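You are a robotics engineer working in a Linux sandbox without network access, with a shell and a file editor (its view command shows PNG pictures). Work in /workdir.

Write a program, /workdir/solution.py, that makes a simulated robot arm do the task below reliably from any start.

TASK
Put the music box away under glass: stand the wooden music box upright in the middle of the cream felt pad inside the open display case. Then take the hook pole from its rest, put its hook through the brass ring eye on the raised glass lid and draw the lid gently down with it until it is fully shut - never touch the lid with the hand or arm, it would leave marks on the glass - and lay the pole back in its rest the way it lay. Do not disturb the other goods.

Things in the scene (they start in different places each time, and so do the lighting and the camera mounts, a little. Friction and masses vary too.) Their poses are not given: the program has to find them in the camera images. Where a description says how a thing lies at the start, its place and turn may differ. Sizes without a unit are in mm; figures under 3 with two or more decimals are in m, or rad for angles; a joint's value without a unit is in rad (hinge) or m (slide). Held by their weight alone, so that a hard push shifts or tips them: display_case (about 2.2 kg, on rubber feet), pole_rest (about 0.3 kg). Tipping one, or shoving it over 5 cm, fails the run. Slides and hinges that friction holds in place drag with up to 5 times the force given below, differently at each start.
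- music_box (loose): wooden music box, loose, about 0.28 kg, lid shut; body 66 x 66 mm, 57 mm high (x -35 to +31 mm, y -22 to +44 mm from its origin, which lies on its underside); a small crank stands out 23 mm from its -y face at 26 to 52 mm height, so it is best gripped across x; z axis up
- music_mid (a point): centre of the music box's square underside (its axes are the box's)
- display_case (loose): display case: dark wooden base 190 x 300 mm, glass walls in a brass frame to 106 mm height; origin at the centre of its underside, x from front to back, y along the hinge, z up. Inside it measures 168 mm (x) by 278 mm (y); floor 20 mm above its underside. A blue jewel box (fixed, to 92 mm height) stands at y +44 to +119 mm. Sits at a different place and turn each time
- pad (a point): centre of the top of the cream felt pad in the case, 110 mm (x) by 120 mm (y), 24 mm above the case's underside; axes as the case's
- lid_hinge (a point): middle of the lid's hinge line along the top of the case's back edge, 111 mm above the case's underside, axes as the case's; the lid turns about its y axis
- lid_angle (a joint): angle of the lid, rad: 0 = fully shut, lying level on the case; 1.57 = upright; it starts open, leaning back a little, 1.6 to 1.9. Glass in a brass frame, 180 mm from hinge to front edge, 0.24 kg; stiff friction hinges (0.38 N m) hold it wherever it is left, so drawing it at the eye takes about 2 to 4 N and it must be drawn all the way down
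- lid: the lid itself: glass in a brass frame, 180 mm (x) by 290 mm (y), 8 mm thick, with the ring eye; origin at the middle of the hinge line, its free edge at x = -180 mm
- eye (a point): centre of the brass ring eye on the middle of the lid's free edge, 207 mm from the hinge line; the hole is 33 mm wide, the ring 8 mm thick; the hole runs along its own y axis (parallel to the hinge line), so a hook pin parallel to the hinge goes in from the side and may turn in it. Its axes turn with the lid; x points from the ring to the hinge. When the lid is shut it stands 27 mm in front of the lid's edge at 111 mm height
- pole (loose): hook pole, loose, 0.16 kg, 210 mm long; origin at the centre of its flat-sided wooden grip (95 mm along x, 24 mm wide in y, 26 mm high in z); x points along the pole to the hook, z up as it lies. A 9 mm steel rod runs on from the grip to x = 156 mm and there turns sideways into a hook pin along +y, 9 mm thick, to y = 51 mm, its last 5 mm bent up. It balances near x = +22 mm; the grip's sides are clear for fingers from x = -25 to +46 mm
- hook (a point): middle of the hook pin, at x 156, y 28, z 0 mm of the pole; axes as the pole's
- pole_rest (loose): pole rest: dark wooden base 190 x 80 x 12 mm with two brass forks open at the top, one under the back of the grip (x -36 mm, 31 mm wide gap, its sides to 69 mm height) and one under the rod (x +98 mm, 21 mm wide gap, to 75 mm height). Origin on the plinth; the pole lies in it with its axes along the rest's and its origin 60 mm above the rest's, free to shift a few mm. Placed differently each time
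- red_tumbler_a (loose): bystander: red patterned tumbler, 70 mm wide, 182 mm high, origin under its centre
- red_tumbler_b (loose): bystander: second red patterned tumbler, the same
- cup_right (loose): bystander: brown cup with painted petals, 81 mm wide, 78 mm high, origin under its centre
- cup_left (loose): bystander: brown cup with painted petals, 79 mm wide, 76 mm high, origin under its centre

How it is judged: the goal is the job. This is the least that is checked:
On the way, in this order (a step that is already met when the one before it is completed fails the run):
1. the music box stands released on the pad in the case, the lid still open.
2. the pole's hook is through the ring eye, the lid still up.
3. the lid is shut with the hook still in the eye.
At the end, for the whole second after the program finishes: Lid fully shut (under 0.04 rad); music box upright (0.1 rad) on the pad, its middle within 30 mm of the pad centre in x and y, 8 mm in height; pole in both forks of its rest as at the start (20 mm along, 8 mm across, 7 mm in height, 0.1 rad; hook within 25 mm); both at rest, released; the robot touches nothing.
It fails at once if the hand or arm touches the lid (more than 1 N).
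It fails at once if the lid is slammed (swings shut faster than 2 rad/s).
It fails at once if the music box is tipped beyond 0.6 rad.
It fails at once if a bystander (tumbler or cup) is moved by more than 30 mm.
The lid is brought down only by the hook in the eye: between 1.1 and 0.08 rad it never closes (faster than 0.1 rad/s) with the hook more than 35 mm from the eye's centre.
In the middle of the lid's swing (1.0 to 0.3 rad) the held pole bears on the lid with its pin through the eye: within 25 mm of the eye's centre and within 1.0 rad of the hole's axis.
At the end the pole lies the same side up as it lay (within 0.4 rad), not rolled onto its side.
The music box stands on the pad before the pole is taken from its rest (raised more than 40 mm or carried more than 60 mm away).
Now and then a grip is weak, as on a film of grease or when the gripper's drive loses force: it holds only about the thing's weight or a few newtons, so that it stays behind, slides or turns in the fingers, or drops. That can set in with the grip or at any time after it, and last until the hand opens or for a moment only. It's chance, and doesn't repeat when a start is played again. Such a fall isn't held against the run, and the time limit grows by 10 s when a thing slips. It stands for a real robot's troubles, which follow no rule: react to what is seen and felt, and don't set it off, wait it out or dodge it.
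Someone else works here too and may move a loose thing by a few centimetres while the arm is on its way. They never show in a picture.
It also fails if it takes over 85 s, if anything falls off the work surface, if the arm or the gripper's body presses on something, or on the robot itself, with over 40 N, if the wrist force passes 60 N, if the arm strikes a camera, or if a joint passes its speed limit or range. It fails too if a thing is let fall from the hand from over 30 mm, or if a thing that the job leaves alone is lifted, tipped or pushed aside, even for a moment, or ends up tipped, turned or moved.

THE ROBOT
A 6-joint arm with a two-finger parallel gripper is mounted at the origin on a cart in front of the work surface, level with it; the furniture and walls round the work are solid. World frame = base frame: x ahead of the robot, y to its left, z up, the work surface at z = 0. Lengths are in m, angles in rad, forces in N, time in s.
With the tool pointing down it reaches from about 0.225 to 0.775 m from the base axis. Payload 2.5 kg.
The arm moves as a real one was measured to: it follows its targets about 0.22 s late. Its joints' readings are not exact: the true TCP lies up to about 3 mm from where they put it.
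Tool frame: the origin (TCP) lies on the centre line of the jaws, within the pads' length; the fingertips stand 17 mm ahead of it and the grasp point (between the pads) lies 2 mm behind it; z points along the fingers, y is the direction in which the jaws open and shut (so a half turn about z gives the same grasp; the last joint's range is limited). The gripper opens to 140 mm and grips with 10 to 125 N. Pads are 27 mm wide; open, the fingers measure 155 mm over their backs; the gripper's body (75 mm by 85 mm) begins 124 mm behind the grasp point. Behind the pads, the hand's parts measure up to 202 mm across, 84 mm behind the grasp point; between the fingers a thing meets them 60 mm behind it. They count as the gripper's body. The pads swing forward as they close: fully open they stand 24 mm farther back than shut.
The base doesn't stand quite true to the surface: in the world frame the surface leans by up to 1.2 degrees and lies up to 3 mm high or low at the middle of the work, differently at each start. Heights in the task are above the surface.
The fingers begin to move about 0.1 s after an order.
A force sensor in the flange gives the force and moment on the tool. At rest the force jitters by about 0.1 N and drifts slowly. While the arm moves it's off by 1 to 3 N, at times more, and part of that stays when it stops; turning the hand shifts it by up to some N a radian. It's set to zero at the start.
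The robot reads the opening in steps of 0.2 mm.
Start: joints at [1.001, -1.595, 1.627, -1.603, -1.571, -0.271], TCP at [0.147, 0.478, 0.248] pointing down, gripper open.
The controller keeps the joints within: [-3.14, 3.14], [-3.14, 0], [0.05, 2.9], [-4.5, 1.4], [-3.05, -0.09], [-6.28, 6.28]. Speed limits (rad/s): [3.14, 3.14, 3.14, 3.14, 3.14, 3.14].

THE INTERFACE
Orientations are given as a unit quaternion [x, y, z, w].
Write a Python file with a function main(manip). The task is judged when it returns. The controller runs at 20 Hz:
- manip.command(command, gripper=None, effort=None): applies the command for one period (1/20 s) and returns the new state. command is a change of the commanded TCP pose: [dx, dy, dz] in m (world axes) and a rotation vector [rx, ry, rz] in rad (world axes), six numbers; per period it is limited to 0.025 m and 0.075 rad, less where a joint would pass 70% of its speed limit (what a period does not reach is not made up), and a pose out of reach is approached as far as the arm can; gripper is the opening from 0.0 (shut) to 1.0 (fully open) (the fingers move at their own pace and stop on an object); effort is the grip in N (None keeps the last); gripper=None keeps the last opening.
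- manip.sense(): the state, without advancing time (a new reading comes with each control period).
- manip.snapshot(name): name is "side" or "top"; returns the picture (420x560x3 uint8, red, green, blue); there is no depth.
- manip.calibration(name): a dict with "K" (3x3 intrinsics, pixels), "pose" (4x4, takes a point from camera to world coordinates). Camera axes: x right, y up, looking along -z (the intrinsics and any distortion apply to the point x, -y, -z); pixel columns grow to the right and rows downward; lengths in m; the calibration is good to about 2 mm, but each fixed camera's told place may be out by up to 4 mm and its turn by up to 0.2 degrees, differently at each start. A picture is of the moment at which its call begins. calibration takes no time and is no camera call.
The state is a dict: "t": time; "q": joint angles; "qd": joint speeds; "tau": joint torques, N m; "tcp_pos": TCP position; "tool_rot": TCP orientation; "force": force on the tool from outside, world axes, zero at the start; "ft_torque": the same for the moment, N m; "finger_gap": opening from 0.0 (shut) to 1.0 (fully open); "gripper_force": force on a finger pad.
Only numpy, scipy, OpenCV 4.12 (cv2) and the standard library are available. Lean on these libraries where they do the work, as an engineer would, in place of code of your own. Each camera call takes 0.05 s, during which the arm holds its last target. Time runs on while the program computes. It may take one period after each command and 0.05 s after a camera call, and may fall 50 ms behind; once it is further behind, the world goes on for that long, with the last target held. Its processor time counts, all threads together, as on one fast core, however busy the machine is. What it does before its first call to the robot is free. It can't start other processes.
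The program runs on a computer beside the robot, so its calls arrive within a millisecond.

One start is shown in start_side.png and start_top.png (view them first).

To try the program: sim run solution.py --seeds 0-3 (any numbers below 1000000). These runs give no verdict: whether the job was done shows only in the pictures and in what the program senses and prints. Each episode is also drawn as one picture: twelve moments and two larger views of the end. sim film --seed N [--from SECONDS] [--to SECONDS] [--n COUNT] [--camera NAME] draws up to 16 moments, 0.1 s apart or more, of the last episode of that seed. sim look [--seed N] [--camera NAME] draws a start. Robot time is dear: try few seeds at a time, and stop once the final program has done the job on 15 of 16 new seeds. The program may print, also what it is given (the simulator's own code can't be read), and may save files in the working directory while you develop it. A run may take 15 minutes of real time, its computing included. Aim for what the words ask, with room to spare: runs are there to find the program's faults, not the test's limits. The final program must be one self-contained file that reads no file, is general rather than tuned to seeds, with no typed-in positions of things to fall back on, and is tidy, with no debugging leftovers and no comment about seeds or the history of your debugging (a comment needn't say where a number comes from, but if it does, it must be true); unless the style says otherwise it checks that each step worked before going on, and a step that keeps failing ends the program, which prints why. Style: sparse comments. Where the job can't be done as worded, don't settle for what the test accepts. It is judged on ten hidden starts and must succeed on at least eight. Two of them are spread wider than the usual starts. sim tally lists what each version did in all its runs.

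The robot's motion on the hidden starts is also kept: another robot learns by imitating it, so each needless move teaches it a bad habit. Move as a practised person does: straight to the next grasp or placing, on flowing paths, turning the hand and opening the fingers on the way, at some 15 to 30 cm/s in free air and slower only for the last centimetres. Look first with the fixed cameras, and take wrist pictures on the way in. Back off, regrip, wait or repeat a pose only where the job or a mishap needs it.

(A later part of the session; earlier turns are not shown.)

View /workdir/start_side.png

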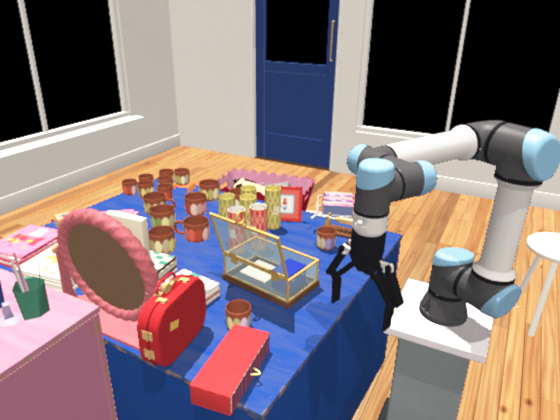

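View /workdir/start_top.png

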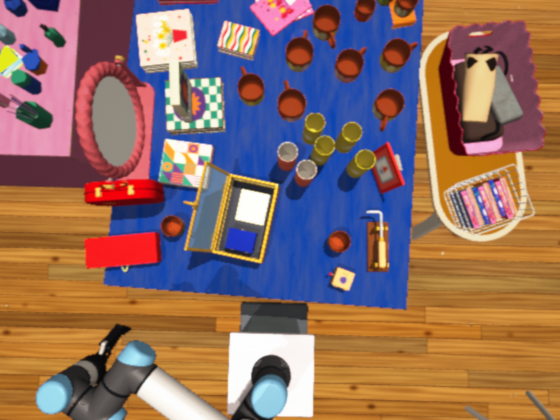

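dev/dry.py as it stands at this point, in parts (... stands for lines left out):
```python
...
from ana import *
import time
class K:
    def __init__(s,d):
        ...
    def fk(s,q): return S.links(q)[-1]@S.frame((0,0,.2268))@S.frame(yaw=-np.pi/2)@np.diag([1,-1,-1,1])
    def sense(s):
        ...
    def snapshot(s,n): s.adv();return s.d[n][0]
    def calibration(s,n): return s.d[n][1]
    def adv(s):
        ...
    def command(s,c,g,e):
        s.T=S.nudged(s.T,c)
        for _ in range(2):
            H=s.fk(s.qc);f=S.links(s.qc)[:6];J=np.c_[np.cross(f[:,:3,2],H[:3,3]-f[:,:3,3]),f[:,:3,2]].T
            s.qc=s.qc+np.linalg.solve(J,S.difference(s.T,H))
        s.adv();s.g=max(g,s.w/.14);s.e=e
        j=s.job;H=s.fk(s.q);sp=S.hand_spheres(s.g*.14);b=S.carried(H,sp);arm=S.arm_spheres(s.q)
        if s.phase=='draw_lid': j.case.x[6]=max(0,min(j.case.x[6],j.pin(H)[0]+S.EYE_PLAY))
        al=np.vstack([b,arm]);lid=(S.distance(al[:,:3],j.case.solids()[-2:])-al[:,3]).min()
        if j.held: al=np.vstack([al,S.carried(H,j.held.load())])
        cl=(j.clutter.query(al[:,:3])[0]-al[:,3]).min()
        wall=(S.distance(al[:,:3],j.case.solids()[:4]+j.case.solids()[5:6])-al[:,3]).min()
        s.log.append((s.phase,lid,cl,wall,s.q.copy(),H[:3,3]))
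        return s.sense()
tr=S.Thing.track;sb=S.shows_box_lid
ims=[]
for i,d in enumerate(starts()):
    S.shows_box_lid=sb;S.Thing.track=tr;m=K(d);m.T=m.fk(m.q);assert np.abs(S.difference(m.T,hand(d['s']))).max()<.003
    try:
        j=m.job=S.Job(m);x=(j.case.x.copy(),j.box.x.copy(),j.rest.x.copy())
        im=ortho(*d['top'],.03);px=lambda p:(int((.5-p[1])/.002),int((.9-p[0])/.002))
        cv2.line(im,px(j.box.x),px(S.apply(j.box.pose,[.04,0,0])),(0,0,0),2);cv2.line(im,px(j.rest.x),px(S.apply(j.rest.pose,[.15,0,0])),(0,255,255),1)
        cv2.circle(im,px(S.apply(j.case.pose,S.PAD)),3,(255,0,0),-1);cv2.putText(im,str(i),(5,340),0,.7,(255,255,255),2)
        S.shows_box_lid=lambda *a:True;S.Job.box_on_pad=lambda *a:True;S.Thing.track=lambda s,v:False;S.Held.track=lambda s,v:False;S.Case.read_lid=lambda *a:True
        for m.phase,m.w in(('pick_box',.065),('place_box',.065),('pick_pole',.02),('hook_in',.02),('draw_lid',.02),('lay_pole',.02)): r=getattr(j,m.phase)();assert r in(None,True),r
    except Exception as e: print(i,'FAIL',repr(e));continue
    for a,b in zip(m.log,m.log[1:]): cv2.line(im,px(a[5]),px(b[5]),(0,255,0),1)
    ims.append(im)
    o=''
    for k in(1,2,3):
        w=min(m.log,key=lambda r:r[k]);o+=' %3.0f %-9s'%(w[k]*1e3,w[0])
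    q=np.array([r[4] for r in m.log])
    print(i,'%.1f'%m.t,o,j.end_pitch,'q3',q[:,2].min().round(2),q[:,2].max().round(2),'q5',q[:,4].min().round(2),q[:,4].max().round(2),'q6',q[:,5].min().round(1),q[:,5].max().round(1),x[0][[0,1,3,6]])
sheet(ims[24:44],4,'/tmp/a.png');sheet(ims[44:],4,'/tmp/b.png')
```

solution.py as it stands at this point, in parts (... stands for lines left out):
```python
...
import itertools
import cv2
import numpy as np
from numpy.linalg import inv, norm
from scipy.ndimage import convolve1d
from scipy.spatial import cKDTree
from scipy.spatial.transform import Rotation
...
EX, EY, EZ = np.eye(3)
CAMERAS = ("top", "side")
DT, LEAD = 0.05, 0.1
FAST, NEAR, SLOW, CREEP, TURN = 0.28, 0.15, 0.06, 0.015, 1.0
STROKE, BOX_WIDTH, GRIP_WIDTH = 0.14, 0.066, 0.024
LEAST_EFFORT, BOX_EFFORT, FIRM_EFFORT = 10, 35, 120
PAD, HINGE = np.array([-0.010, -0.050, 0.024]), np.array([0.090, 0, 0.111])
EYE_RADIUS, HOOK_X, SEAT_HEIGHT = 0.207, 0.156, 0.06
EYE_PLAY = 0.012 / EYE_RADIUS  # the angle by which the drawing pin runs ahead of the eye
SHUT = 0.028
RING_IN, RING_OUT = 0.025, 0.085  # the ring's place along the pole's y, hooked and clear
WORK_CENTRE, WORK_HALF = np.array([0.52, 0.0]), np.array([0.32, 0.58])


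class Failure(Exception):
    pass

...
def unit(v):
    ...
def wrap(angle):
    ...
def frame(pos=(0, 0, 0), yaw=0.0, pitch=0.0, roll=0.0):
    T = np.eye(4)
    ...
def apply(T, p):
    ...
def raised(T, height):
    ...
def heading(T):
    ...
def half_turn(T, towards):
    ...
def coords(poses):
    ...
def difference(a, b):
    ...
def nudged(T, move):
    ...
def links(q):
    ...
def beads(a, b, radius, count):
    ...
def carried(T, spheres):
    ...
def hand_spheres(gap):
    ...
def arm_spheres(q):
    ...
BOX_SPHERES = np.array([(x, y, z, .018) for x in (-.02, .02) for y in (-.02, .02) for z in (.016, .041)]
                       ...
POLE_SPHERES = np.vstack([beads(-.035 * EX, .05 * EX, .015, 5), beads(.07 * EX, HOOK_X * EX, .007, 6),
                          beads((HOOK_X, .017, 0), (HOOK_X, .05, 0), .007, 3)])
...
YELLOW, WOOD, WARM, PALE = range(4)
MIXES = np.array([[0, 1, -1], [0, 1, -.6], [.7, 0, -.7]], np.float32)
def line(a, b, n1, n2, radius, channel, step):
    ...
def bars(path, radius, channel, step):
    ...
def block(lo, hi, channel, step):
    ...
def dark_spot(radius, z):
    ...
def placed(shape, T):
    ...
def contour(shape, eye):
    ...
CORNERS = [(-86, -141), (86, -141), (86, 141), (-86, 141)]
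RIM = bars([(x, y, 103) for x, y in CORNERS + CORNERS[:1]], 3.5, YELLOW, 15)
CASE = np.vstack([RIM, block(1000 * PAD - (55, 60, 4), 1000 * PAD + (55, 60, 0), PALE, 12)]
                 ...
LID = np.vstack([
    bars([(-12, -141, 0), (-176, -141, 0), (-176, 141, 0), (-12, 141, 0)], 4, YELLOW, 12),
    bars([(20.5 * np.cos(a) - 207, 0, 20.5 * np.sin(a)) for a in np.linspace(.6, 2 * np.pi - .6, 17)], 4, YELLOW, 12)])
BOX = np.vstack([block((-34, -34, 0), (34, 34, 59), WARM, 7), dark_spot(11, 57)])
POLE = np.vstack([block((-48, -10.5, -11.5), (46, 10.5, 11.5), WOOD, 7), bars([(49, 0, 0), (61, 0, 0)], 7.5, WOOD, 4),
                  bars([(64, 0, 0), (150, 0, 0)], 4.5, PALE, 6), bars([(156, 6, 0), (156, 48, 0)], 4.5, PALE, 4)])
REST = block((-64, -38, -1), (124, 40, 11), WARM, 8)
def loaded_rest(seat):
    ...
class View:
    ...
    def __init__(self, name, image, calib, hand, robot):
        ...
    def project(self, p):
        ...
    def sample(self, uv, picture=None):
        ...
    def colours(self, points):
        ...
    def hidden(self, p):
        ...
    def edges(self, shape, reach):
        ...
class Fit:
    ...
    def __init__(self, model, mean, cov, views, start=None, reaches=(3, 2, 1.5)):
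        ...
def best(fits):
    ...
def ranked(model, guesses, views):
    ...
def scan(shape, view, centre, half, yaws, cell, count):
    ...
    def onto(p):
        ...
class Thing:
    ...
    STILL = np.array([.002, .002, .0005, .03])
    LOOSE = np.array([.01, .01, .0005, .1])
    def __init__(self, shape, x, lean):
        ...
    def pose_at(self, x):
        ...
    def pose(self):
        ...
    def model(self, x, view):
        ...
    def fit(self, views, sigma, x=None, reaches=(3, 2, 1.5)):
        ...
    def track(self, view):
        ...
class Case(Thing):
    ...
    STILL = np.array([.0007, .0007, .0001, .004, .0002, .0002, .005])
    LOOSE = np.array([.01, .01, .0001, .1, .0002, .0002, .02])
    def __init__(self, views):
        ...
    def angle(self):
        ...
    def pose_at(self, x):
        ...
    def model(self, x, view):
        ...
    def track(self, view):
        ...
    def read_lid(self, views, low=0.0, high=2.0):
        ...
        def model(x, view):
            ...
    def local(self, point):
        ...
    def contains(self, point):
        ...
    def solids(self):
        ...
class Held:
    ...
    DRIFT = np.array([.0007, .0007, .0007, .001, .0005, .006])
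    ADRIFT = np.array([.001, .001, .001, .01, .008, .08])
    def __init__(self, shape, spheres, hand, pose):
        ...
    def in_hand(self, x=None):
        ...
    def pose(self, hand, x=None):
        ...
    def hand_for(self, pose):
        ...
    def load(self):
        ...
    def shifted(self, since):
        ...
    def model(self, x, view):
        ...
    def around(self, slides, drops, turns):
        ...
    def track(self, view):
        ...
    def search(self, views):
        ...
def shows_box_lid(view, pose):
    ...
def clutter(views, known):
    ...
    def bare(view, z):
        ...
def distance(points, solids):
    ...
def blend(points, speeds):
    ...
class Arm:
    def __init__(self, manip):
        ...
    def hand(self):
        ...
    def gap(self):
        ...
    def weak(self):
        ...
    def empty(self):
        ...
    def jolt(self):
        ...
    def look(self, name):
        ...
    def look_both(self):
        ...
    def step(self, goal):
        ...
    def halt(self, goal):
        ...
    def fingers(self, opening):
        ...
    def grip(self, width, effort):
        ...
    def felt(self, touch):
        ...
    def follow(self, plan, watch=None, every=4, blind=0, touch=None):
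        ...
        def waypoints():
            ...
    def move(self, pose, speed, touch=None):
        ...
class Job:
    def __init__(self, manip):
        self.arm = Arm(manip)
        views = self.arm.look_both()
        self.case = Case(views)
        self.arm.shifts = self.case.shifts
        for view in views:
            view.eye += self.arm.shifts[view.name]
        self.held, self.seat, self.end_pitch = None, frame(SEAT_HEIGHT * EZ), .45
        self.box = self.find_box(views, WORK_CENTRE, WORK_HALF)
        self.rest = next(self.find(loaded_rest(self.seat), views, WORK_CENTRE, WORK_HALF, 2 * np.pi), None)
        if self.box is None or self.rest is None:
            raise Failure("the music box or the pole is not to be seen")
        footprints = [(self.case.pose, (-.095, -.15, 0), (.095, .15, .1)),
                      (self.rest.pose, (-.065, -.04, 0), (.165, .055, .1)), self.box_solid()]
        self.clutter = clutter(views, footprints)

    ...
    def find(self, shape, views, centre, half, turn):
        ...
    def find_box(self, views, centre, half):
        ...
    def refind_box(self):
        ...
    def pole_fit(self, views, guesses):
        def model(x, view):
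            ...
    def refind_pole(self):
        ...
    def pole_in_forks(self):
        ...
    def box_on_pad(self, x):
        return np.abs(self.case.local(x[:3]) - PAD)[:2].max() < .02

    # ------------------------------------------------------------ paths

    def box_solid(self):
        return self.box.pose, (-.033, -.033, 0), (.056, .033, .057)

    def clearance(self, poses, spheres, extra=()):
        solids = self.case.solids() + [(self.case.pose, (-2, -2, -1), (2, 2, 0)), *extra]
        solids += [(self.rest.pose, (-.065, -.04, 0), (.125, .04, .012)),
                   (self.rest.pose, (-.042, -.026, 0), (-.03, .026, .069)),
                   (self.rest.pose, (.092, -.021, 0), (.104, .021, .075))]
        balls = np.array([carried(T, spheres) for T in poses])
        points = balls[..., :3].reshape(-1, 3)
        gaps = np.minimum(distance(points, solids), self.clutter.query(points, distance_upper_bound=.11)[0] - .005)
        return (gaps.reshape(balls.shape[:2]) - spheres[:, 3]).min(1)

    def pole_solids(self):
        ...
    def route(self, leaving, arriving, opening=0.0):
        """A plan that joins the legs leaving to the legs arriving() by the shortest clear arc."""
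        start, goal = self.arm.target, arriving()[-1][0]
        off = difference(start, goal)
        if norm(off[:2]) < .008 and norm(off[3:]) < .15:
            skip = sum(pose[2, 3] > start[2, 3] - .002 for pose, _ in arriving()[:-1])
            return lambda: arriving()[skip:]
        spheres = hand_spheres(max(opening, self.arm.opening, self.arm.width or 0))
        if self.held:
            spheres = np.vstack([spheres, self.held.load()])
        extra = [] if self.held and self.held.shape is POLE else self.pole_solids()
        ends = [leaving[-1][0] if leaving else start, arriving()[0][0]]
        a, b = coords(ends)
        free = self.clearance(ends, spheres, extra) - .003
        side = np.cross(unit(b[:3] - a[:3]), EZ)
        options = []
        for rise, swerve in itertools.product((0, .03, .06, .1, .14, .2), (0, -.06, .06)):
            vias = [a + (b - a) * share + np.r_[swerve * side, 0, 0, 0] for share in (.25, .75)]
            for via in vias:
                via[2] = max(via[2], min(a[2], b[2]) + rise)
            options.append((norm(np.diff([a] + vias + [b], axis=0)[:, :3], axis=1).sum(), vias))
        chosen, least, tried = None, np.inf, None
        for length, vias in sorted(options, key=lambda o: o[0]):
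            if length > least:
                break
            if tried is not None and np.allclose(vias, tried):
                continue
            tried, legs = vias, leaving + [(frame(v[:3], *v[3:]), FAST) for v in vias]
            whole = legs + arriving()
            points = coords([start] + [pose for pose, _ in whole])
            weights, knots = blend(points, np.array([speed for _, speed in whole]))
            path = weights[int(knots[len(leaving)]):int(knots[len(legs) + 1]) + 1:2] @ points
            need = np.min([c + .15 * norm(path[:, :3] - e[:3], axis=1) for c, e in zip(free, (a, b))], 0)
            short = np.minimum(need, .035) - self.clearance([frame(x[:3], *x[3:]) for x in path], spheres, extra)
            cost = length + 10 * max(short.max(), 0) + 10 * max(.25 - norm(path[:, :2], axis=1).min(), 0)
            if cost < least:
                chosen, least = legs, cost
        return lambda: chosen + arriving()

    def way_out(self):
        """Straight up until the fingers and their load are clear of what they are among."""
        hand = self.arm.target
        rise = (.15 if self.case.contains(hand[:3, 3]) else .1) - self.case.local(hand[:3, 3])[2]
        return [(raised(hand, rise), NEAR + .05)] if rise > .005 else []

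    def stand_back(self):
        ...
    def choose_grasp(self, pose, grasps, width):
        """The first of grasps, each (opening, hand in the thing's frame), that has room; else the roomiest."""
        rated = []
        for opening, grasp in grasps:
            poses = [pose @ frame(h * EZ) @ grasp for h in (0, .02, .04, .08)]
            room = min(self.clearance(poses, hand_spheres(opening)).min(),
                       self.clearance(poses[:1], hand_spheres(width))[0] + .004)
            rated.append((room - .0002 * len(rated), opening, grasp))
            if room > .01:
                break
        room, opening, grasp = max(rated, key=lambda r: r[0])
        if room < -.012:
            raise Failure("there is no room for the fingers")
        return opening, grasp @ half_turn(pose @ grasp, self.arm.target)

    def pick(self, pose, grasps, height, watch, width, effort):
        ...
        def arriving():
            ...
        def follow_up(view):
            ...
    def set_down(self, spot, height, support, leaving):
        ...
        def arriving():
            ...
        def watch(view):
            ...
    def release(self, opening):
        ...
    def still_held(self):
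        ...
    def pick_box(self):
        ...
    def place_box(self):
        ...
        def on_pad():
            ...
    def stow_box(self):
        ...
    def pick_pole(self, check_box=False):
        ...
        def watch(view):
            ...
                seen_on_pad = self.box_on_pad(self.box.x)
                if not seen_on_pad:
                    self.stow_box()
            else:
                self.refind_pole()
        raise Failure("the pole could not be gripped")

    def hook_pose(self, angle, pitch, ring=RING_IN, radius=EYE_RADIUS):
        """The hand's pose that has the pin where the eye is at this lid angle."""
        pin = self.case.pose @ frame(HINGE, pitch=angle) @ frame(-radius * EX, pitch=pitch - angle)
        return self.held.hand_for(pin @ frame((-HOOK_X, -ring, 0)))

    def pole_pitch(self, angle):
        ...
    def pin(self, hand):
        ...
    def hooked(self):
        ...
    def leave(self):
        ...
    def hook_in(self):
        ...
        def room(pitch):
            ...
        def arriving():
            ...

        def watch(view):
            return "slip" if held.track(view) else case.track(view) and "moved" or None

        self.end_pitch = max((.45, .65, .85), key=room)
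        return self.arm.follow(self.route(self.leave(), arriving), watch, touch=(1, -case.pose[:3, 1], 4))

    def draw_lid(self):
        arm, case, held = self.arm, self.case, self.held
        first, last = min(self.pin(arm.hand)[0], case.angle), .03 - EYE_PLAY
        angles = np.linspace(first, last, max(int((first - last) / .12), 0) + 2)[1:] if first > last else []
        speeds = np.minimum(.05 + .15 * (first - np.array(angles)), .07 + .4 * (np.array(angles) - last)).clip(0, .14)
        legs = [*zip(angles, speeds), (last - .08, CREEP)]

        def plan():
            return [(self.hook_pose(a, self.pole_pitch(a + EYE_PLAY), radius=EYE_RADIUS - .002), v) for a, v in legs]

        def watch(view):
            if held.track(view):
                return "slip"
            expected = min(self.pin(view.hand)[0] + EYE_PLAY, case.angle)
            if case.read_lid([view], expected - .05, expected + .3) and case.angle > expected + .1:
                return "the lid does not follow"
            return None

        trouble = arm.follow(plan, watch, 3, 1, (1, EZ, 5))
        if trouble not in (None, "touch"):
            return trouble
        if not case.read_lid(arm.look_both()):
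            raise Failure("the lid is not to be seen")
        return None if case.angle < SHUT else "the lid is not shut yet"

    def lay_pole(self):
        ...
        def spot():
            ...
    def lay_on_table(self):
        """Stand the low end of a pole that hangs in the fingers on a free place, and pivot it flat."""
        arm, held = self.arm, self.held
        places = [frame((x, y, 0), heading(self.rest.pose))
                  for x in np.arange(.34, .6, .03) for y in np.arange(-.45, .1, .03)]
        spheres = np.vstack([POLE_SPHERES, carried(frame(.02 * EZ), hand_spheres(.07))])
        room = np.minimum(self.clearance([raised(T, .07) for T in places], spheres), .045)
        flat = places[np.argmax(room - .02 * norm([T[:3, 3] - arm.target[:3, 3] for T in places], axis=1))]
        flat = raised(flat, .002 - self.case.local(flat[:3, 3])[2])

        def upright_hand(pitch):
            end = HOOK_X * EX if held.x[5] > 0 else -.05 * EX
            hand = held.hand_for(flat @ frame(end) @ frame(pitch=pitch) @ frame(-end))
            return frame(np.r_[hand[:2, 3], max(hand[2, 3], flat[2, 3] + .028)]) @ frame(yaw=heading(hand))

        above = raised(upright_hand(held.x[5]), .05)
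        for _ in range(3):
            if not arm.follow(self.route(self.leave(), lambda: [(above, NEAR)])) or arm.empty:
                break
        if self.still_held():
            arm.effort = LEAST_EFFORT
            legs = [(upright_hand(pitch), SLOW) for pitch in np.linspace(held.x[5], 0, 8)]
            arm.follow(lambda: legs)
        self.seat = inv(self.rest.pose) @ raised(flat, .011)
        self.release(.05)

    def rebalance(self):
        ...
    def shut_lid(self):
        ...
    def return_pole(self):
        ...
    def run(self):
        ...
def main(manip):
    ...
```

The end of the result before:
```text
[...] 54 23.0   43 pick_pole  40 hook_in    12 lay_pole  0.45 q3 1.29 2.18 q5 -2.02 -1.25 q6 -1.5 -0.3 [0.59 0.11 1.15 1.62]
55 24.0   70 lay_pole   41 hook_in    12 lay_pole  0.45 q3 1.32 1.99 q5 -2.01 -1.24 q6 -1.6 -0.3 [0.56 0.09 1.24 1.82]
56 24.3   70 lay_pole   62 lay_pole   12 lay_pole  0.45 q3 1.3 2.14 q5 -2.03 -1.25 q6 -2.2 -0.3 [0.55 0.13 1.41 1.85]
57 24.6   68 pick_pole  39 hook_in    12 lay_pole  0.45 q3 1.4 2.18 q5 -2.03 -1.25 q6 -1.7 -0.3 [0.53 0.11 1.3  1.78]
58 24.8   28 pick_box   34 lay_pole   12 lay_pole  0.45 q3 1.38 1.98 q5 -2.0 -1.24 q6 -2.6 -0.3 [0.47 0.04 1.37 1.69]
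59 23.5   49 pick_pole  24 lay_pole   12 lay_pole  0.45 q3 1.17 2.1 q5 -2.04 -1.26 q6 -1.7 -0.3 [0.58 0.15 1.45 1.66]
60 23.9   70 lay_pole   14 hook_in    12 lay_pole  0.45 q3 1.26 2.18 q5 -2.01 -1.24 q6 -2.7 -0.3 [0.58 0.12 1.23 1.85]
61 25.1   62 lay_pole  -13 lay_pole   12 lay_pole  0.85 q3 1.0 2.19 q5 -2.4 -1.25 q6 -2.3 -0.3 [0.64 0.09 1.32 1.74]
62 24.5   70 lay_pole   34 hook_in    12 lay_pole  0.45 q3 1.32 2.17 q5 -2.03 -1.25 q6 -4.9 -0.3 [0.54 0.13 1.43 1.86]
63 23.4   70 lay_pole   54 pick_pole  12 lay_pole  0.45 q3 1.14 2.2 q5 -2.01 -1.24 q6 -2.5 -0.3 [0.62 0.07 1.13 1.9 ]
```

```bash
cd /workdir/dev; sed -i 's/^for i,d in enumerate(starts()):/sel=[int(a) for a in sys.argv[1:]]\nfor i,d in enumerate(starts()):\n    if sel and i not in sel: continue/; s/^sheet(ims.*/sheet([cv2.resize(a[:,100:500],None,fx=1.5,fy=1.5) for a in ims[:9]],3,"\/tmp\/a.png")/' dry.py
python3 - <<'E'
s=open('dry.py').read()
s=s.replace("s.q.copy(),H[:3,3]))","s.q.copy(),H[:3,3],al[(j.clutter.query(al[:,:3])[0]-al[:,3]).argmin()],al[len(b)+len(arm):],s.t))")
s=s.replace("    ims.append(im)\n","""    w=min(m.log,key=lambda r:r[2])
    for p in j.clutter.data[1:]:
        if p[2]>.15: cv2.circle(im,px(p),1,(255,0,0),-1)
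    for p in w[7]: cv2.circle(im,px(p),int(p[3]/.002),(0,255,255),1)
    cv2.circle(im,px(w[6]),int(w[6][3]/.002),(255,255,0),2)
    if sel: print('   worst at',w[8],w[6]*1e3,w[5]*1e3,[(round(r[8],2),int(r[2]*1e3)) for r in m.log[::3] if r[2]<.02])
    ims.append(im)
""")
open('dry.py','w').write(s)
E
OMP_NUM_THREADS=1 python3 dry.py 12 44 61 9 34 60 49 58 39
```

View /tmp/a.png

```text
   worst at 23.4500000000002 [ 758.84 -281.39   59.17    7.  ] [ 623.61 -283.43   57.92] [(11.65, 17), (11.8, 16), (12.0, 17), (23.0, 18), (23.15, 16), (23.35, 16), (23.5, 15), (23.65, 16), (23.8, 17), (23.95, 17), (24.1, 17), (24.25, 16), (24.4, 16), (24.55, 16), (24.7, 15), (24.85, 15)]
9 24.9   70 lay_pole   16 lay_pole   12 lay_pole  0.45 q3 1.35 2.13 q5 -2.02 -1.24 q6 -4.8 -0.3 [0.5  0.19 1.37 1.83]
   worst at 21.40000000000017 [ 629.02 -150.69  199.44   15.  ] [ 633.6 -141.9  184.7] [(18.95, 17), (19.1, 18), (19.25, 17), (19.4, 17), (19.55, 17), (19.7, 17), (19.85, 17), (20.0, 18), (20.15, 18), (20.4, 18), (20.55, 16), (20.75, 6), (20.9, -2), (21.1, -10), (21.25, -10), (21.45, -9), (21.65, -11), (21.8, -7), (22.0, -2), (22.15, 1), (22.35, 2)]
12 24.7   58 pick_pole -14 lay_pole   12 lay_pole  0.85 q3 0.99 2.11 q5 -2.36 -1.25 q6 -1.5 -0.2 [0.64 0.09 1.16 1.7 ]
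   worst at 12.000000000000036 [ 746.53 -273.72   80.75    7.  ] [ 613.35 -296.91   76.62] [(11.65, 18), (11.8, 19), (12.0, 17), (12.15, 18), (22.7, 18), (22.9, 17), (23.05, 18), (23.2, 18), (23.35, 18), (23.5, 18), (23.65, 17), (23.8, 17), (23.95, 17), (24.1, 17), (24.25, 17), (24.4, 17)]
34 24.4   39 pick_pole  17 hook_in    12 lay_pole  0.45 q3 1.27 2.07 q5 -2.01 -1.25 q6 -1.5 -0.3 [0.6  0.14 1.18 1.6 ]
   worst at 13.300000000000054 [ 670.28 -125.2   241.18    7.  ] [ 564.24 -198.56  217.9 ] []
39 24.7   28 pick_pole  46 hook_in    12 lay_pole  0.45 q3 1.29 2.18 q5 -2.02 -1.26 q6 -3.5 -0.3 [0.52 0.03 1.38 1.6 ]
   worst at 20.600000000000158 [673.8  -79.69 204.87  18.  ] [ 640.3  -103.75  161.07] [(20.3, 14), (20.45, 3), (20.65, 0), (20.8, 17), (21.0, 10), (21.2, 12)]
44 23.9   65 lay_pole   -1 lay_pole   12 lay_pole  0.65 q3 1.09 1.96 q5 -2.22 -1.25 q6 -1.6 -0.3 [0.62 0.13 1.33 1.77]
   worst at 12.100000000000037 [638.4  -82.46 162.95   7.  ] [ 531.41 -156.65  148.16] []
49 23.8   70 lay_pole   75 hook_in     7 place_box 0.45 q3 1.36 2.02 q5 -2.01 -1.23 q6 -1.7 -0.3 [0.51 0.18 1.45 1.84]
   worst at 23.050000000000193 [ 669.06 -411.57   77.6     7.  ] [ 536.95 -410.06   76.34] []
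58 24.8   28 pick_box   34 lay_pole   12 lay_pole  0.45 q3 1.38 1.98 q5 -2.0 -1.24 q6 -2.6 -0.3 [0.47 0.04 1.37 1.69]
   worst at 11.800000000000033 [ 680.05 -156.42  132.96    7.  ] [ 549.92 -208.03  124.55] [(11.85, 16)]
60 23.9   70 lay_pole   14 hook_in    12 lay_pole  0.45 q3 1.26 2.18 q5 -2.01 -1.24 q6 -2.7 -0.3 [0.58 0.12 1.23 1.85]
   worst at 21.150000000000166 [ 660.35 -130.37  201.76   15.  ] [ 662.72 -121.42  186.61] [(18.55, 13), (18.75, -4), (18.95, -1), (19.1, -2), (19.25, -2), (19.4, -1), (19.55, 0), (19.7, -2), (19.85, -4), (20.0, -4), (20.15, -4), (20.4, -5), (20.55, -6), (20.75, -7), (20.9, -9), (21.1, -11), (21.3, -10), (21.45, -11), (21.65, -12), (21.8, -9), (22.0, -5), (22.2, -3), (22.35, -1), (22.55, 3)]
61 25.1   62 lay_pole  -13 lay_pole   12 lay_pole  0.85 q3 1.0 2.19 q5 -2.4 -1.25 q6 -2.3 -0.3 [0.64 0.09 1.32 1.74]
```

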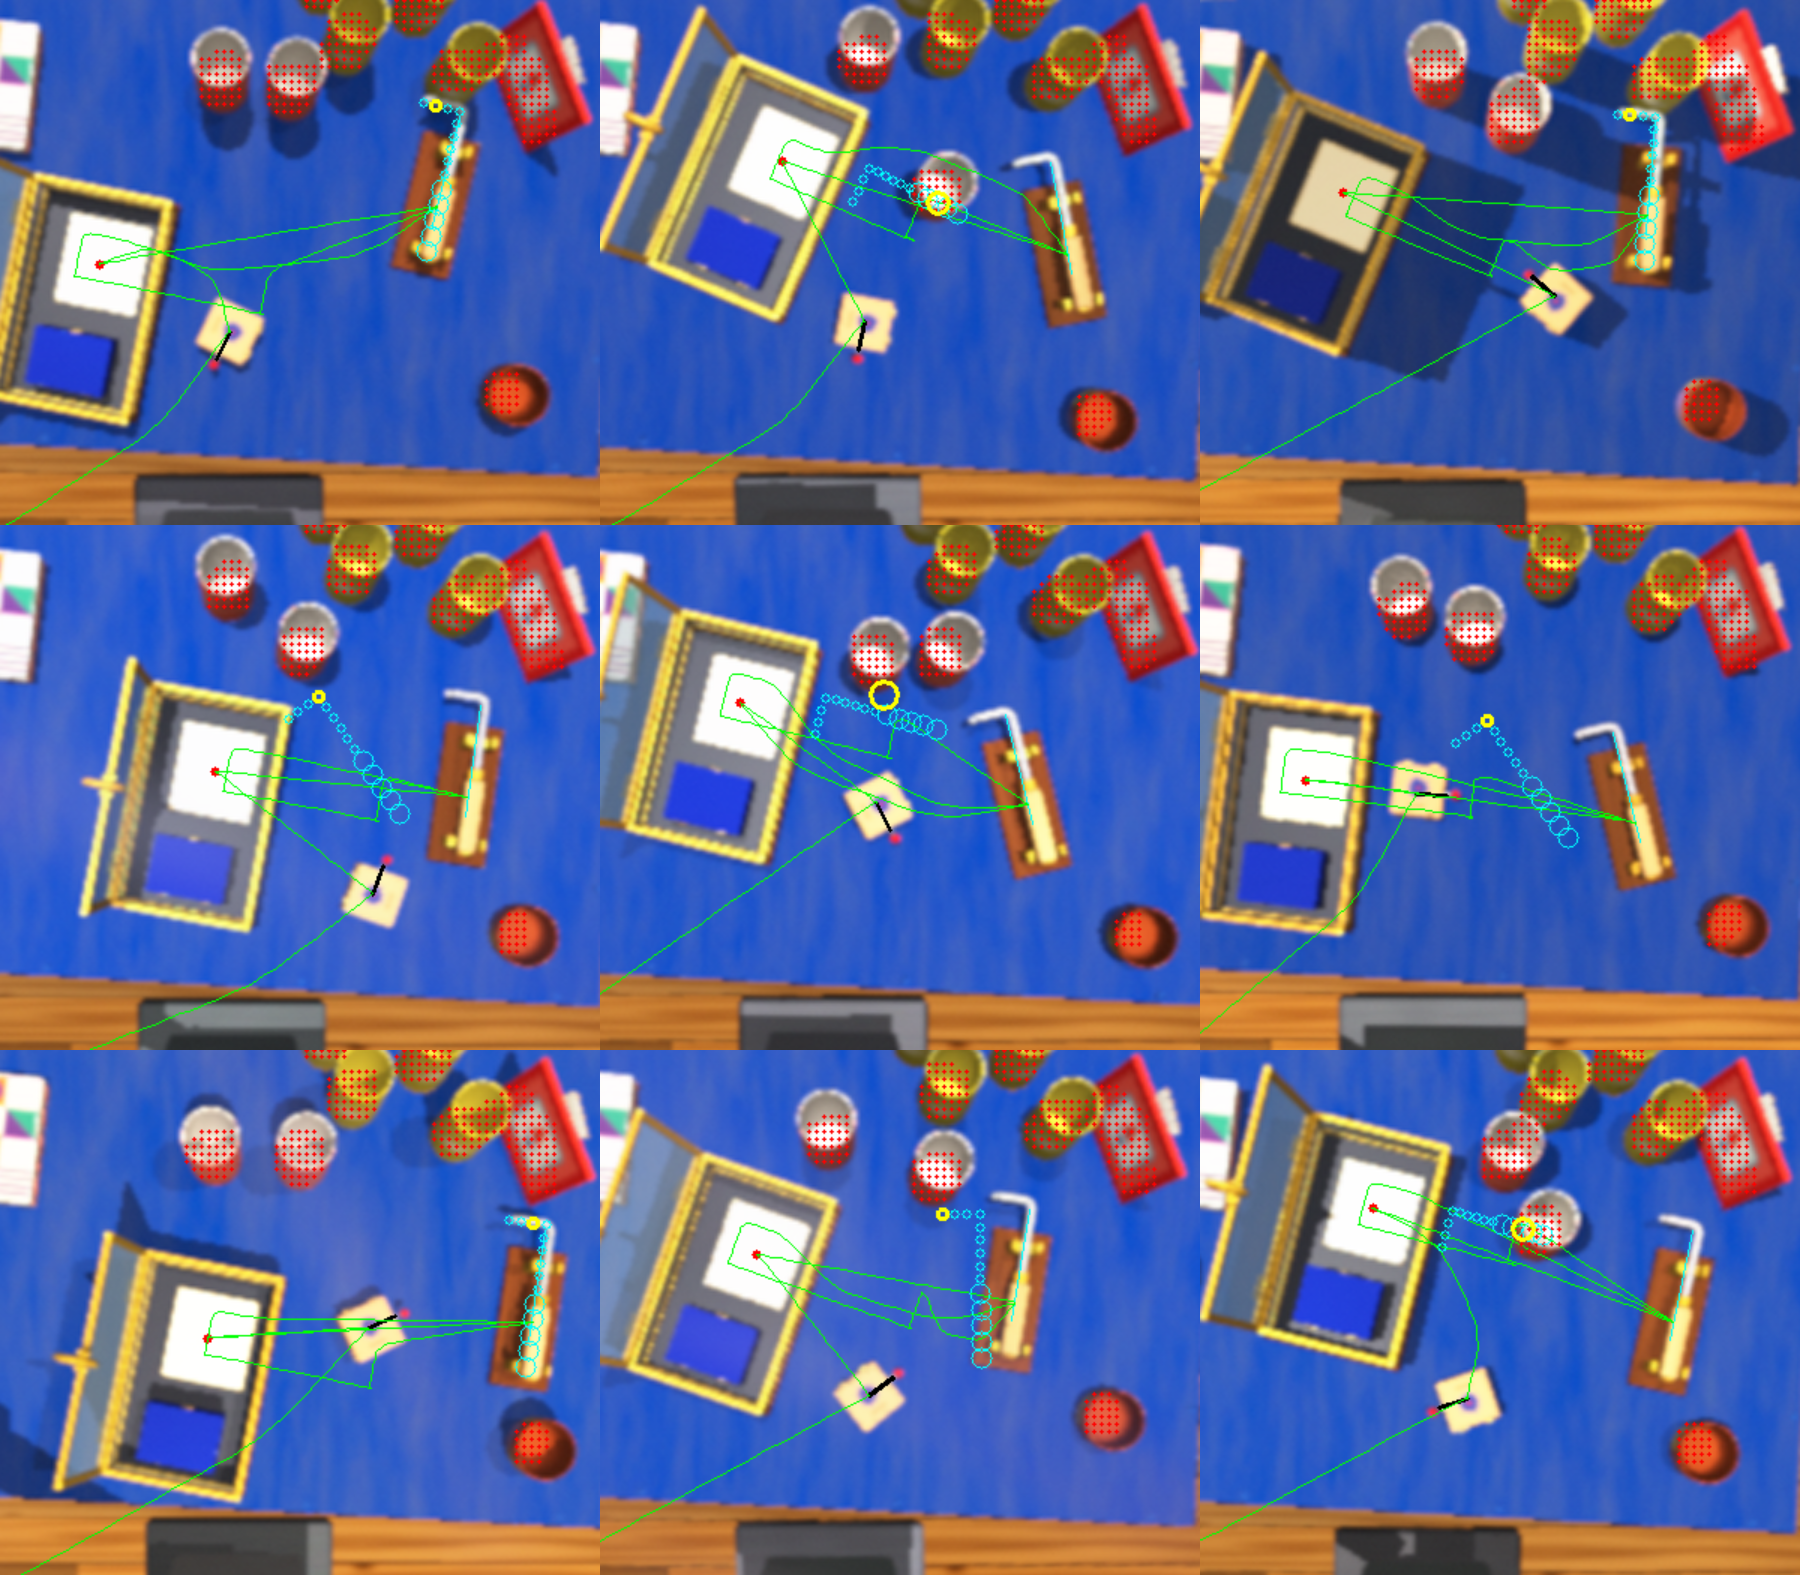

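```bash
cd /workdir; python3 - <<'E'
s=open('solution.py').read()
def rep(a,b,n=1):
    global s
    assert s.count(a)>=1,a
    s=s.replace(a,b)
rep("RING_IN, RING_OUT = 0.025, 0.085  # the ring's place along the pole's y, hooked and clear",
    "RING_IN, RING_FREE, RING_OUT = 0.027, 0.072, 0.085  # the ring's place along the pole's y")
rep("self.held, self.seat, self.end_pitch = None, frame(SEAT_HEIGHT * EZ), .45","self.held, self.seat, self.last_slant = None, frame(SEAT_HEIGHT * EZ), None")
rep('''    def clearance(self, poses, spheres, extra=()):
''','''    def clearance(self, poses, spheres, extra=()):
        """Per pose, the spheres' room to the case, rest and table, and their room to the other goods."""
''')
rep('''        gaps = np.minimum(distance(points, solids), self.clutter.query(points, distance_upper_bound=.11)[0] - .005)
        return (gaps.reshape(balls.shape[:2]) - spheres[:, 3]).min(1)
''','''        gaps = np.array([distance(points, solids), self.clutter.query(points, distance_upper_bound=.11)[0] - .005])
        return (gaps.reshape(2, len(poses), -1) - spheres[:, 3]).min(2).T.clip(max=.1)
''')
rep("need = np.min([c + .15 * norm(path[:, :3] - e[:3], axis=1) for c, e in zip(free, (a, b))], 0)",
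    "need = np.min([c + .15 * norm(path[:, None, :3] - e[:3], axis=2) for c, e in zip(free, (a, b))], 0)")
rep("hand_spheres(width))[0] + .004","hand_spheres(width)).min() + .004")
rep("for T in places], spheres), .045)","for T in places], spheres).min(1), .045)")
a=s.index("    def hook_pose(");b=s.index("    def draw_lid(")
s=s[:a]+'''    def hook_pose(self, angle, slant, ring=RING_IN, radius=EYE_RADIUS):
        """The hand's pose that has the pin where the eye is at this lid angle; slant is the pole's yaw and pitch."""
        eye = apply(frame(HINGE, pitch=angle), -radius * EX)
        return self.held.hand_for(self.case.pose @ frame(eye, *slant) @ frame((-HOOK_X, -ring, 0)))

    def slant(self, angle, last=None):
        """Pointing up at first, which shows the hook to the top camera; down at last, clear of the other goods."""
        last = self.last_slant if last is None else last
        return [np.interp(angle, (0, 1.6), ends) for ends in zip(last, (0, -.33))]

    def pin(self, hand):
        """The pin's angle about the hinge, its distance from the eye, the ring's place on it, the pole's slant."""
        pole = inv(self.case.pose @ frame(HINGE)) @ self.held.pose(hand)
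        ring = -apply(pole, HOOK_X * EX)[1] / max(pole[1, 1], .5)
        x, _, z = apply(pole, (HOOK_X, ring, 0))
        off = np.hypot(x + EYE_RADIUS * np.cos(self.case.angle), z - EYE_RADIUS * np.sin(self.case.angle))
        return np.arctan2(z, -x), off if pole[1, 1] > .5 else np.inf, ring, coords([pole])[0, 3:5]

    def hooked(self):
        _, off, ring, _ = self.pin(self.arm.hand)
        return off < .019 and 0 < ring < .044

    def leave(self):
        """Legs that take the held pole out of the eye, or up out of its forks."""
        _, off, ring, slant = self.pin(self.arm.hand)
        pole = self.held.pose(self.arm.hand)
        if self.hooked():
            return [(raised(self.hook_pose(self.case.angle, slant, place), -.002), speed)
                    for place, speed in ((RING_IN, .05), (RING_FREE, .07))]
        if off < .05 and -.02 < ring < RING_FREE:
            return [(frame((ring - RING_OUT) * pole[:3, 1]) @ self.arm.target, .08)]
        return [(raised(self.arm.target, max(SEAT_HEIGHT + .04 - self.case.local(pole[:3, 3])[2], .02)), .1)]

    def hook_in(self):
        case, held = self.case, self.held
        spheres = np.vstack([hand_spheres(GRIP_WIDTH), held.load()])

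        def merit(last):
            poses = [self.hook_pose(a - EYE_PLAY, self.slant(a, last)) for a in np.arange(0, .8, .15)]
            room = self.clearance(poses + [self.hook_pose(0, last, RING_FREE)], spheres)[:, 1].min()
            return min(room, .025) - .004 * (abs(last[0]) + abs(last[1] - .45))

        def arriving():
            clear, through = (raised(self.hook_pose(case.angle, self.slant(case.angle), ring), -.002)
                              for ring in (RING_OUT, RING_IN))
            return [(frame(.015 * EZ - .06 * case.pose[:3, 0]) @ clear, FAST), (clear, .1), (through, SLOW)]

        def watch(view):
            return "slip" if held.track(view) else case.track(view) and "moved" or None

        self.last_slant = max(itertools.product((0, -.22, -.44, .22), (.2, .45, .7, .9, 1.1)), key=merit)
        return self.arm.follow(self.route(self.leave(), arriving), watch, touch=(1, -case.pose[:3, 1], 4))

'''+s[b:]
rep("self.pole_pitch(a + EYE_PLAY)","self.slant(a + EYE_PLAY)")
open('solution.py','w').write(s)
E
sed -i 's/j.end_pitch/j.last_slant/' dev/dry.py dev/mk.py; cd dev;  OMP_NUM_THREADS=1 python3 dry.py | awk '$5<26 || $3<35 || $7<10 || !/\(0, 0.45\)/';  OMP_NUM_THREADS=1 python3 dry.py 12 44 61
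```

View /tmp/a.png

```text
0 23.5   56 pick_pole  25 lay_pole   12 lay_pole  (0, 0.45) q3 1.22 2.06 q5 -2.03 -1.25 q6 -1.9 -0.3 [0.56 0.16 1.43 1.69]
9 25.0   70 lay_pole   16 lay_pole   12 lay_pole  (0, 0.45) q3 1.32 2.13 q5 -2.02 -1.24 q6 -4.8 -0.3 [0.5  0.19 1.37 1.83]
12 24.3   58 pick_pole  -4 lay_pole    2 lay_pole  (-0.44, 0.7) q3 0.99 2.11 q5 -2.11 -1.25 q6 -1.5 -0.2 [0.64 0.09 1.16 1.7 ]
17 23.9   50 pick_pole  25 lay_pole   12 lay_pole  (0, 0.45) q3 1.2 1.87 q5 -2.0 -1.23 q6 -1.5 -0.3 [0.61 0.14 1.23 1.66]
19 23.5   56 pick_pole  24 hook_in    12 lay_pole  (0, 0.45) q3 1.42 2.16 q5 -1.99 -1.24 q6 -1.7 -0.3 [0.56 0.17 1.12 1.69]
34 24.4   39 pick_pole  17 hook_in    12 lay_pole  (0, 0.45) q3 1.27 2.07 q5 -2.01 -1.25 q6 -1.5 -0.3 [0.6  0.14 1.18 1.6 ]
39 24.6   28 pick_pole  46 hook_in    12 lay_pole  (0, 0.45) q3 1.29 2.18 q5 -2.02 -1.26 q6 -3.5 -0.3 [0.52 0.03 1.38 1.6 ]
40 24.7   64 pick_pole  23 hook_in    12 lay_pole  (0, 0.45) q3 1.34 2.03 q5 -2.02 -1.24 q6 -2.8 -0.3 [0.52 0.11 1.43 1.75]
44 23.7   68 pick_pole  14 lay_pole    7 lay_pole  (-0.22, 0.45) q3 1.09 1.96 q5 -2.01 -1.25 q6 -1.6 -0.3 [0.62 0.13 1.33 1.77]
45 24.9   69 pick_pole  20 lay_pole   12 lay_pole  (0, 0.45) q3 1.04 2.09 q5 -2.01 -1.24 q6 -2.0 -0.3 [0.63 0.11 1.3  1.78]
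49 23.8   70 lay_pole   75 hook_in     7 place_box (0, 0.45) q3 1.36 2.02 q5 -2.01 -1.23 q6 -1.7 -0.3 [0.51 0.18 1.45 1.84]
50 24.1   54 pick_pole  27 hook_in     9 lay_pole  (0, 0.45) q3 1.34 2.21 q5 -2.02 -1.24 q6 -1.8 -0.3 [0.53 0.13 1.42 1.69]
58 24.8   28 pick_box   34 lay_pole   12 lay_pole  (0, 0.45) q3 1.36 1.97 q5 -2.0 -1.24 q6 -2.6 -0.3 [0.47 0.04 1.37 1.69]
59 23.5   49 pick_pole  24 lay_pole   12 lay_pole  (0, 0.45) q3 1.17 2.1 q5 -2.04 -1.26 q6 -1.7 -0.3 [0.58 0.15 1.45 1.66]
60 23.9   70 lay_pole   14 hook_in    12 lay_pole  (0, 0.45) q3 1.26 2.18 q5 -2.01 -1.24 q6 -2.7 -0.3 [0.58 0.12 1.23 1.85]
61 25.7   62 lay_pole   11 lay_pole   -4 lay_pole  (0.22, 1.1) q3 0.4 2.19 q5 -2.66 -1.25 q6 -2.3 -0.3 [0.64 0.09 1.32 1.74]
   worst at 21.800000000000175 [ 668.62 -151.01  102.49    7.  ] [ 569.01 -223.2   150.67] [(20.95, 15), (21.15, 3), (21.3, 0), (21.5, -3), (21.65, -3), (21.85, -2), (22.05, 2)]
12 24.3   58 pick_pole  -4 lay_pole    2 lay_pole  (-0.44, 0.7) q3 0.99 2.11 q5 -2.11 -1.25 q6 -1.5 -0.2 [0.64 0.09 1.16 1.7 ]
   worst at 20.900000000000162 [669.27 -57.39 102.99   7.  ] [ 593.11 -154.91  146.13] [(20.9, 14)]
44 23.7   68 pick_pole  14 lay_pole    7 lay_pole  (-0.22, 0.45) q3 1.09 1.96 q5 -2.01 -1.25 q6 -1.6 -0.3 [0.62 0.13 1.33 1.77]
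   worst at 21.300000000000168 [ 672.3  -101.98  206.64    8.  ] [689.14 -83.25 208.77] [(18.75, 18), (18.95, 13), (19.15, 15), (19.3, 14), (19.45, 13), (19.6, 13), (19.75, 12), (19.9, 12), (20.05, 12), (20.2, 12), (20.45, 12), (20.6, 12), (20.8, 12), (20.95, 12), (21.15, 12), (21.3, 11), (21.5, 12)]
61 25.7   62 lay_pole   11 lay_pole   -4 lay_pole  (0.22, 1.1) q3 0.4 2.19 q5 -2.66 -1.25 q6 -2.3 -0.3 [0.64 0.09 1.32 1.74]
```

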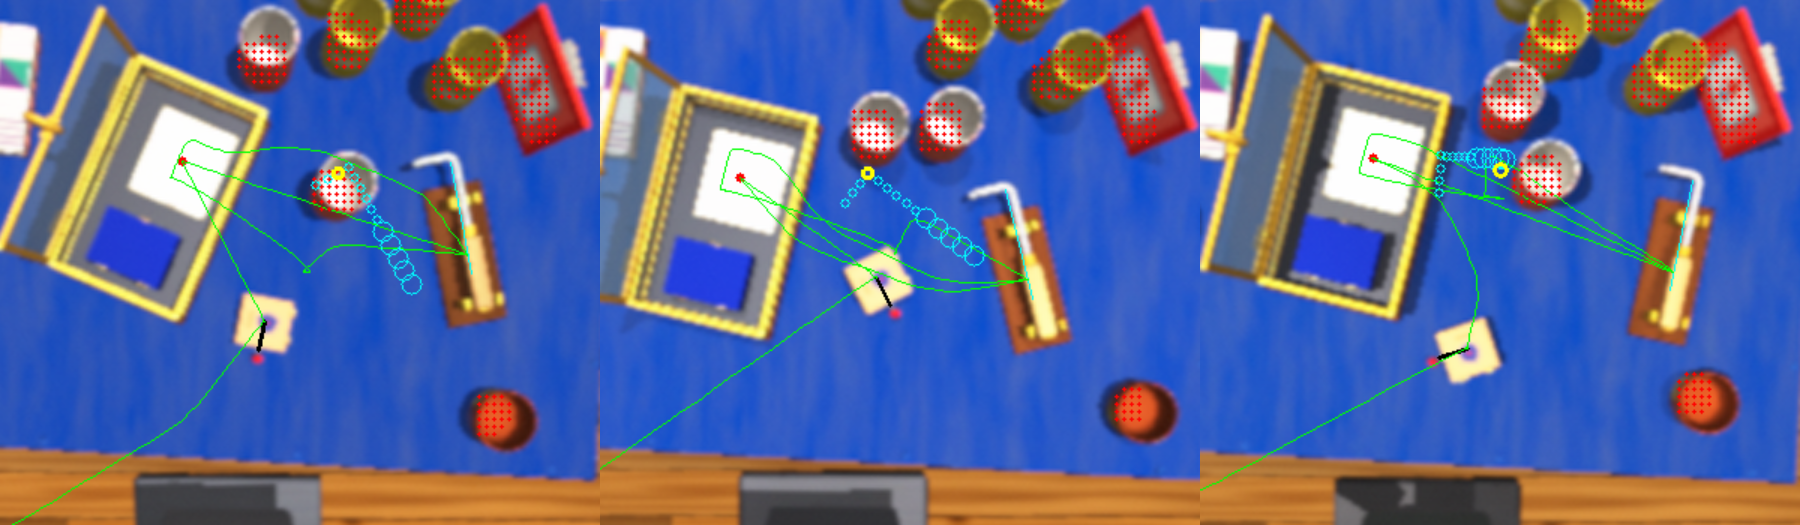

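```bash
cd /workdir; python3 - <<'E'
s=open('solution.py').read()
a=s.index("        options = []\n        for rise, swerve");b=s.index("    def way_out(")
s=s[:a]+'''        options = {}
        for rise, swerve, share in itertools.product((0, .03, .06, .1, .14, .2), (0, -.06, .06, -.12, .12), (.25, .03)):
            vias = np.array([a + (b - a) * k + np.r_[swerve * side, 0, 0, 0] for k in (share, 1 - share)])
            vias[:, 2] = np.maximum(vias[:, 2], min(a[2], b[2]) + rise)
            length = norm(np.diff([a, *vias, b], axis=0)[:, :3], axis=1).sum() + .1 * (.25 - share)
            options[vias.tobytes()] = length, vias
        chosen, least = None, np.inf
        for length, vias in sorted(options.values(), key=lambda o: o[0]):
            if length > least:
                break
            legs = leaving + [(frame(v[:3], *v[3:]), FAST) for v in vias]
            whole = legs + arriving()
            points = coords([start] + [pose for pose, _ in whole])
            weights, knots = blend(points, np.array([speed for _, speed in whole]))
            path = weights[int(knots[len(leaving)]):int(knots[len(legs) + 1]) + 1:2] @ points
            need = np.min([c + .15 * norm(path[:, None, :3] - e[:3], axis=2) for c, e in zip(free, (a, b))], 0)
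            room = self.clearance([frame(x[:3], *x[3:]) for x in path], spheres, extra)
            short = max((np.minimum(need, .035) - room).max(), 0)
            overlap = max((np.minimum(need, .01) - room).max(), 0)
            cost = length + 8 * short + 80 * overlap + 10 * max(.25 - norm(path[:, :2], axis=1).min(), 0)
            if cost < least:
                chosen, least = legs, cost
        return lambda: chosen + arriving()

'''+s[b:]
open('solution.py','w').write(s)
E
cd dev; python3 - <<'E'
s=open('dry.py').read()
s=s.replace("tr=S.Thing.track;sb","""RT=[];ro=S.Job.route
def rr(*a):
    t=time.process_time();r=ro(*a);RT.append(time.process_time()-t);return r
S.Job.route=rr
tr=S.Thing.track;sb""")
s+="print('route time',np.percentile(RT,[50,90,100]))\n"
open('dry.py','w').write(s)
E
OMP_NUM_THREADS=1 python3 dry.py | awk '$5<22 || $3<35 || $7<10 || !/\(0, 0.45\)/';  OMP_NUM_THREADS=1 python3 dry.py 12 44 61 60 49 58 >/dev/null
```

View /tmp/a.png

```text
9 24.7   43 pick_box   16 lay_pole   12 lay_pole  (0, 0.45) q3 1.32 2.13 q5 -2.02 -1.24 q6 -4.8 -0.3 [0.5  0.19 1.37 1.83]
12 25.4   58 pick_pole   1 lay_pole    2 lay_pole  (-0.44, 0.7) q3 0.68 2.11 q5 -2.11 -1.25 q6 -1.5 -0.2 [0.64 0.09 1.16 1.7 ]
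34 24.3   39 pick_pole  17 hook_in    12 lay_pole  (0, 0.45) q3 1.28 2.07 q5 -2.01 -1.25 q6 -1.5 -0.3 [0.6  0.14 1.18 1.6 ]
39 24.6   28 pick_pole  46 hook_in    12 lay_pole  (0, 0.45) q3 1.29 2.14 q5 -2.02 -1.26 q6 -3.5 -0.3 [0.52 0.03 1.38 1.6 ]
44 23.7   68 pick_pole  14 lay_pole    7 lay_pole  (-0.22, 0.45) q3 1.09 1.96 q5 -2.01 -1.25 q6 -1.6 -0.3 [0.62 0.13 1.33 1.77]
45 24.9   69 pick_pole  20 lay_pole   12 lay_pole  (0, 0.45) q3 1.04 2.09 q5 -2.01 -1.24 q6 -2.0 -0.3 [0.63 0.11 1.3  1.78]
61 25.7   62 lay_pole   11 lay_pole   -4 lay_pole  (0.22, 1.1) q3 0.4 2.19 q5 -2.66 -1.25 q6 -2.3 -0.3 [0.64 0.09 1.32 1.74]
route time [0.01 0.04 0.17]
```

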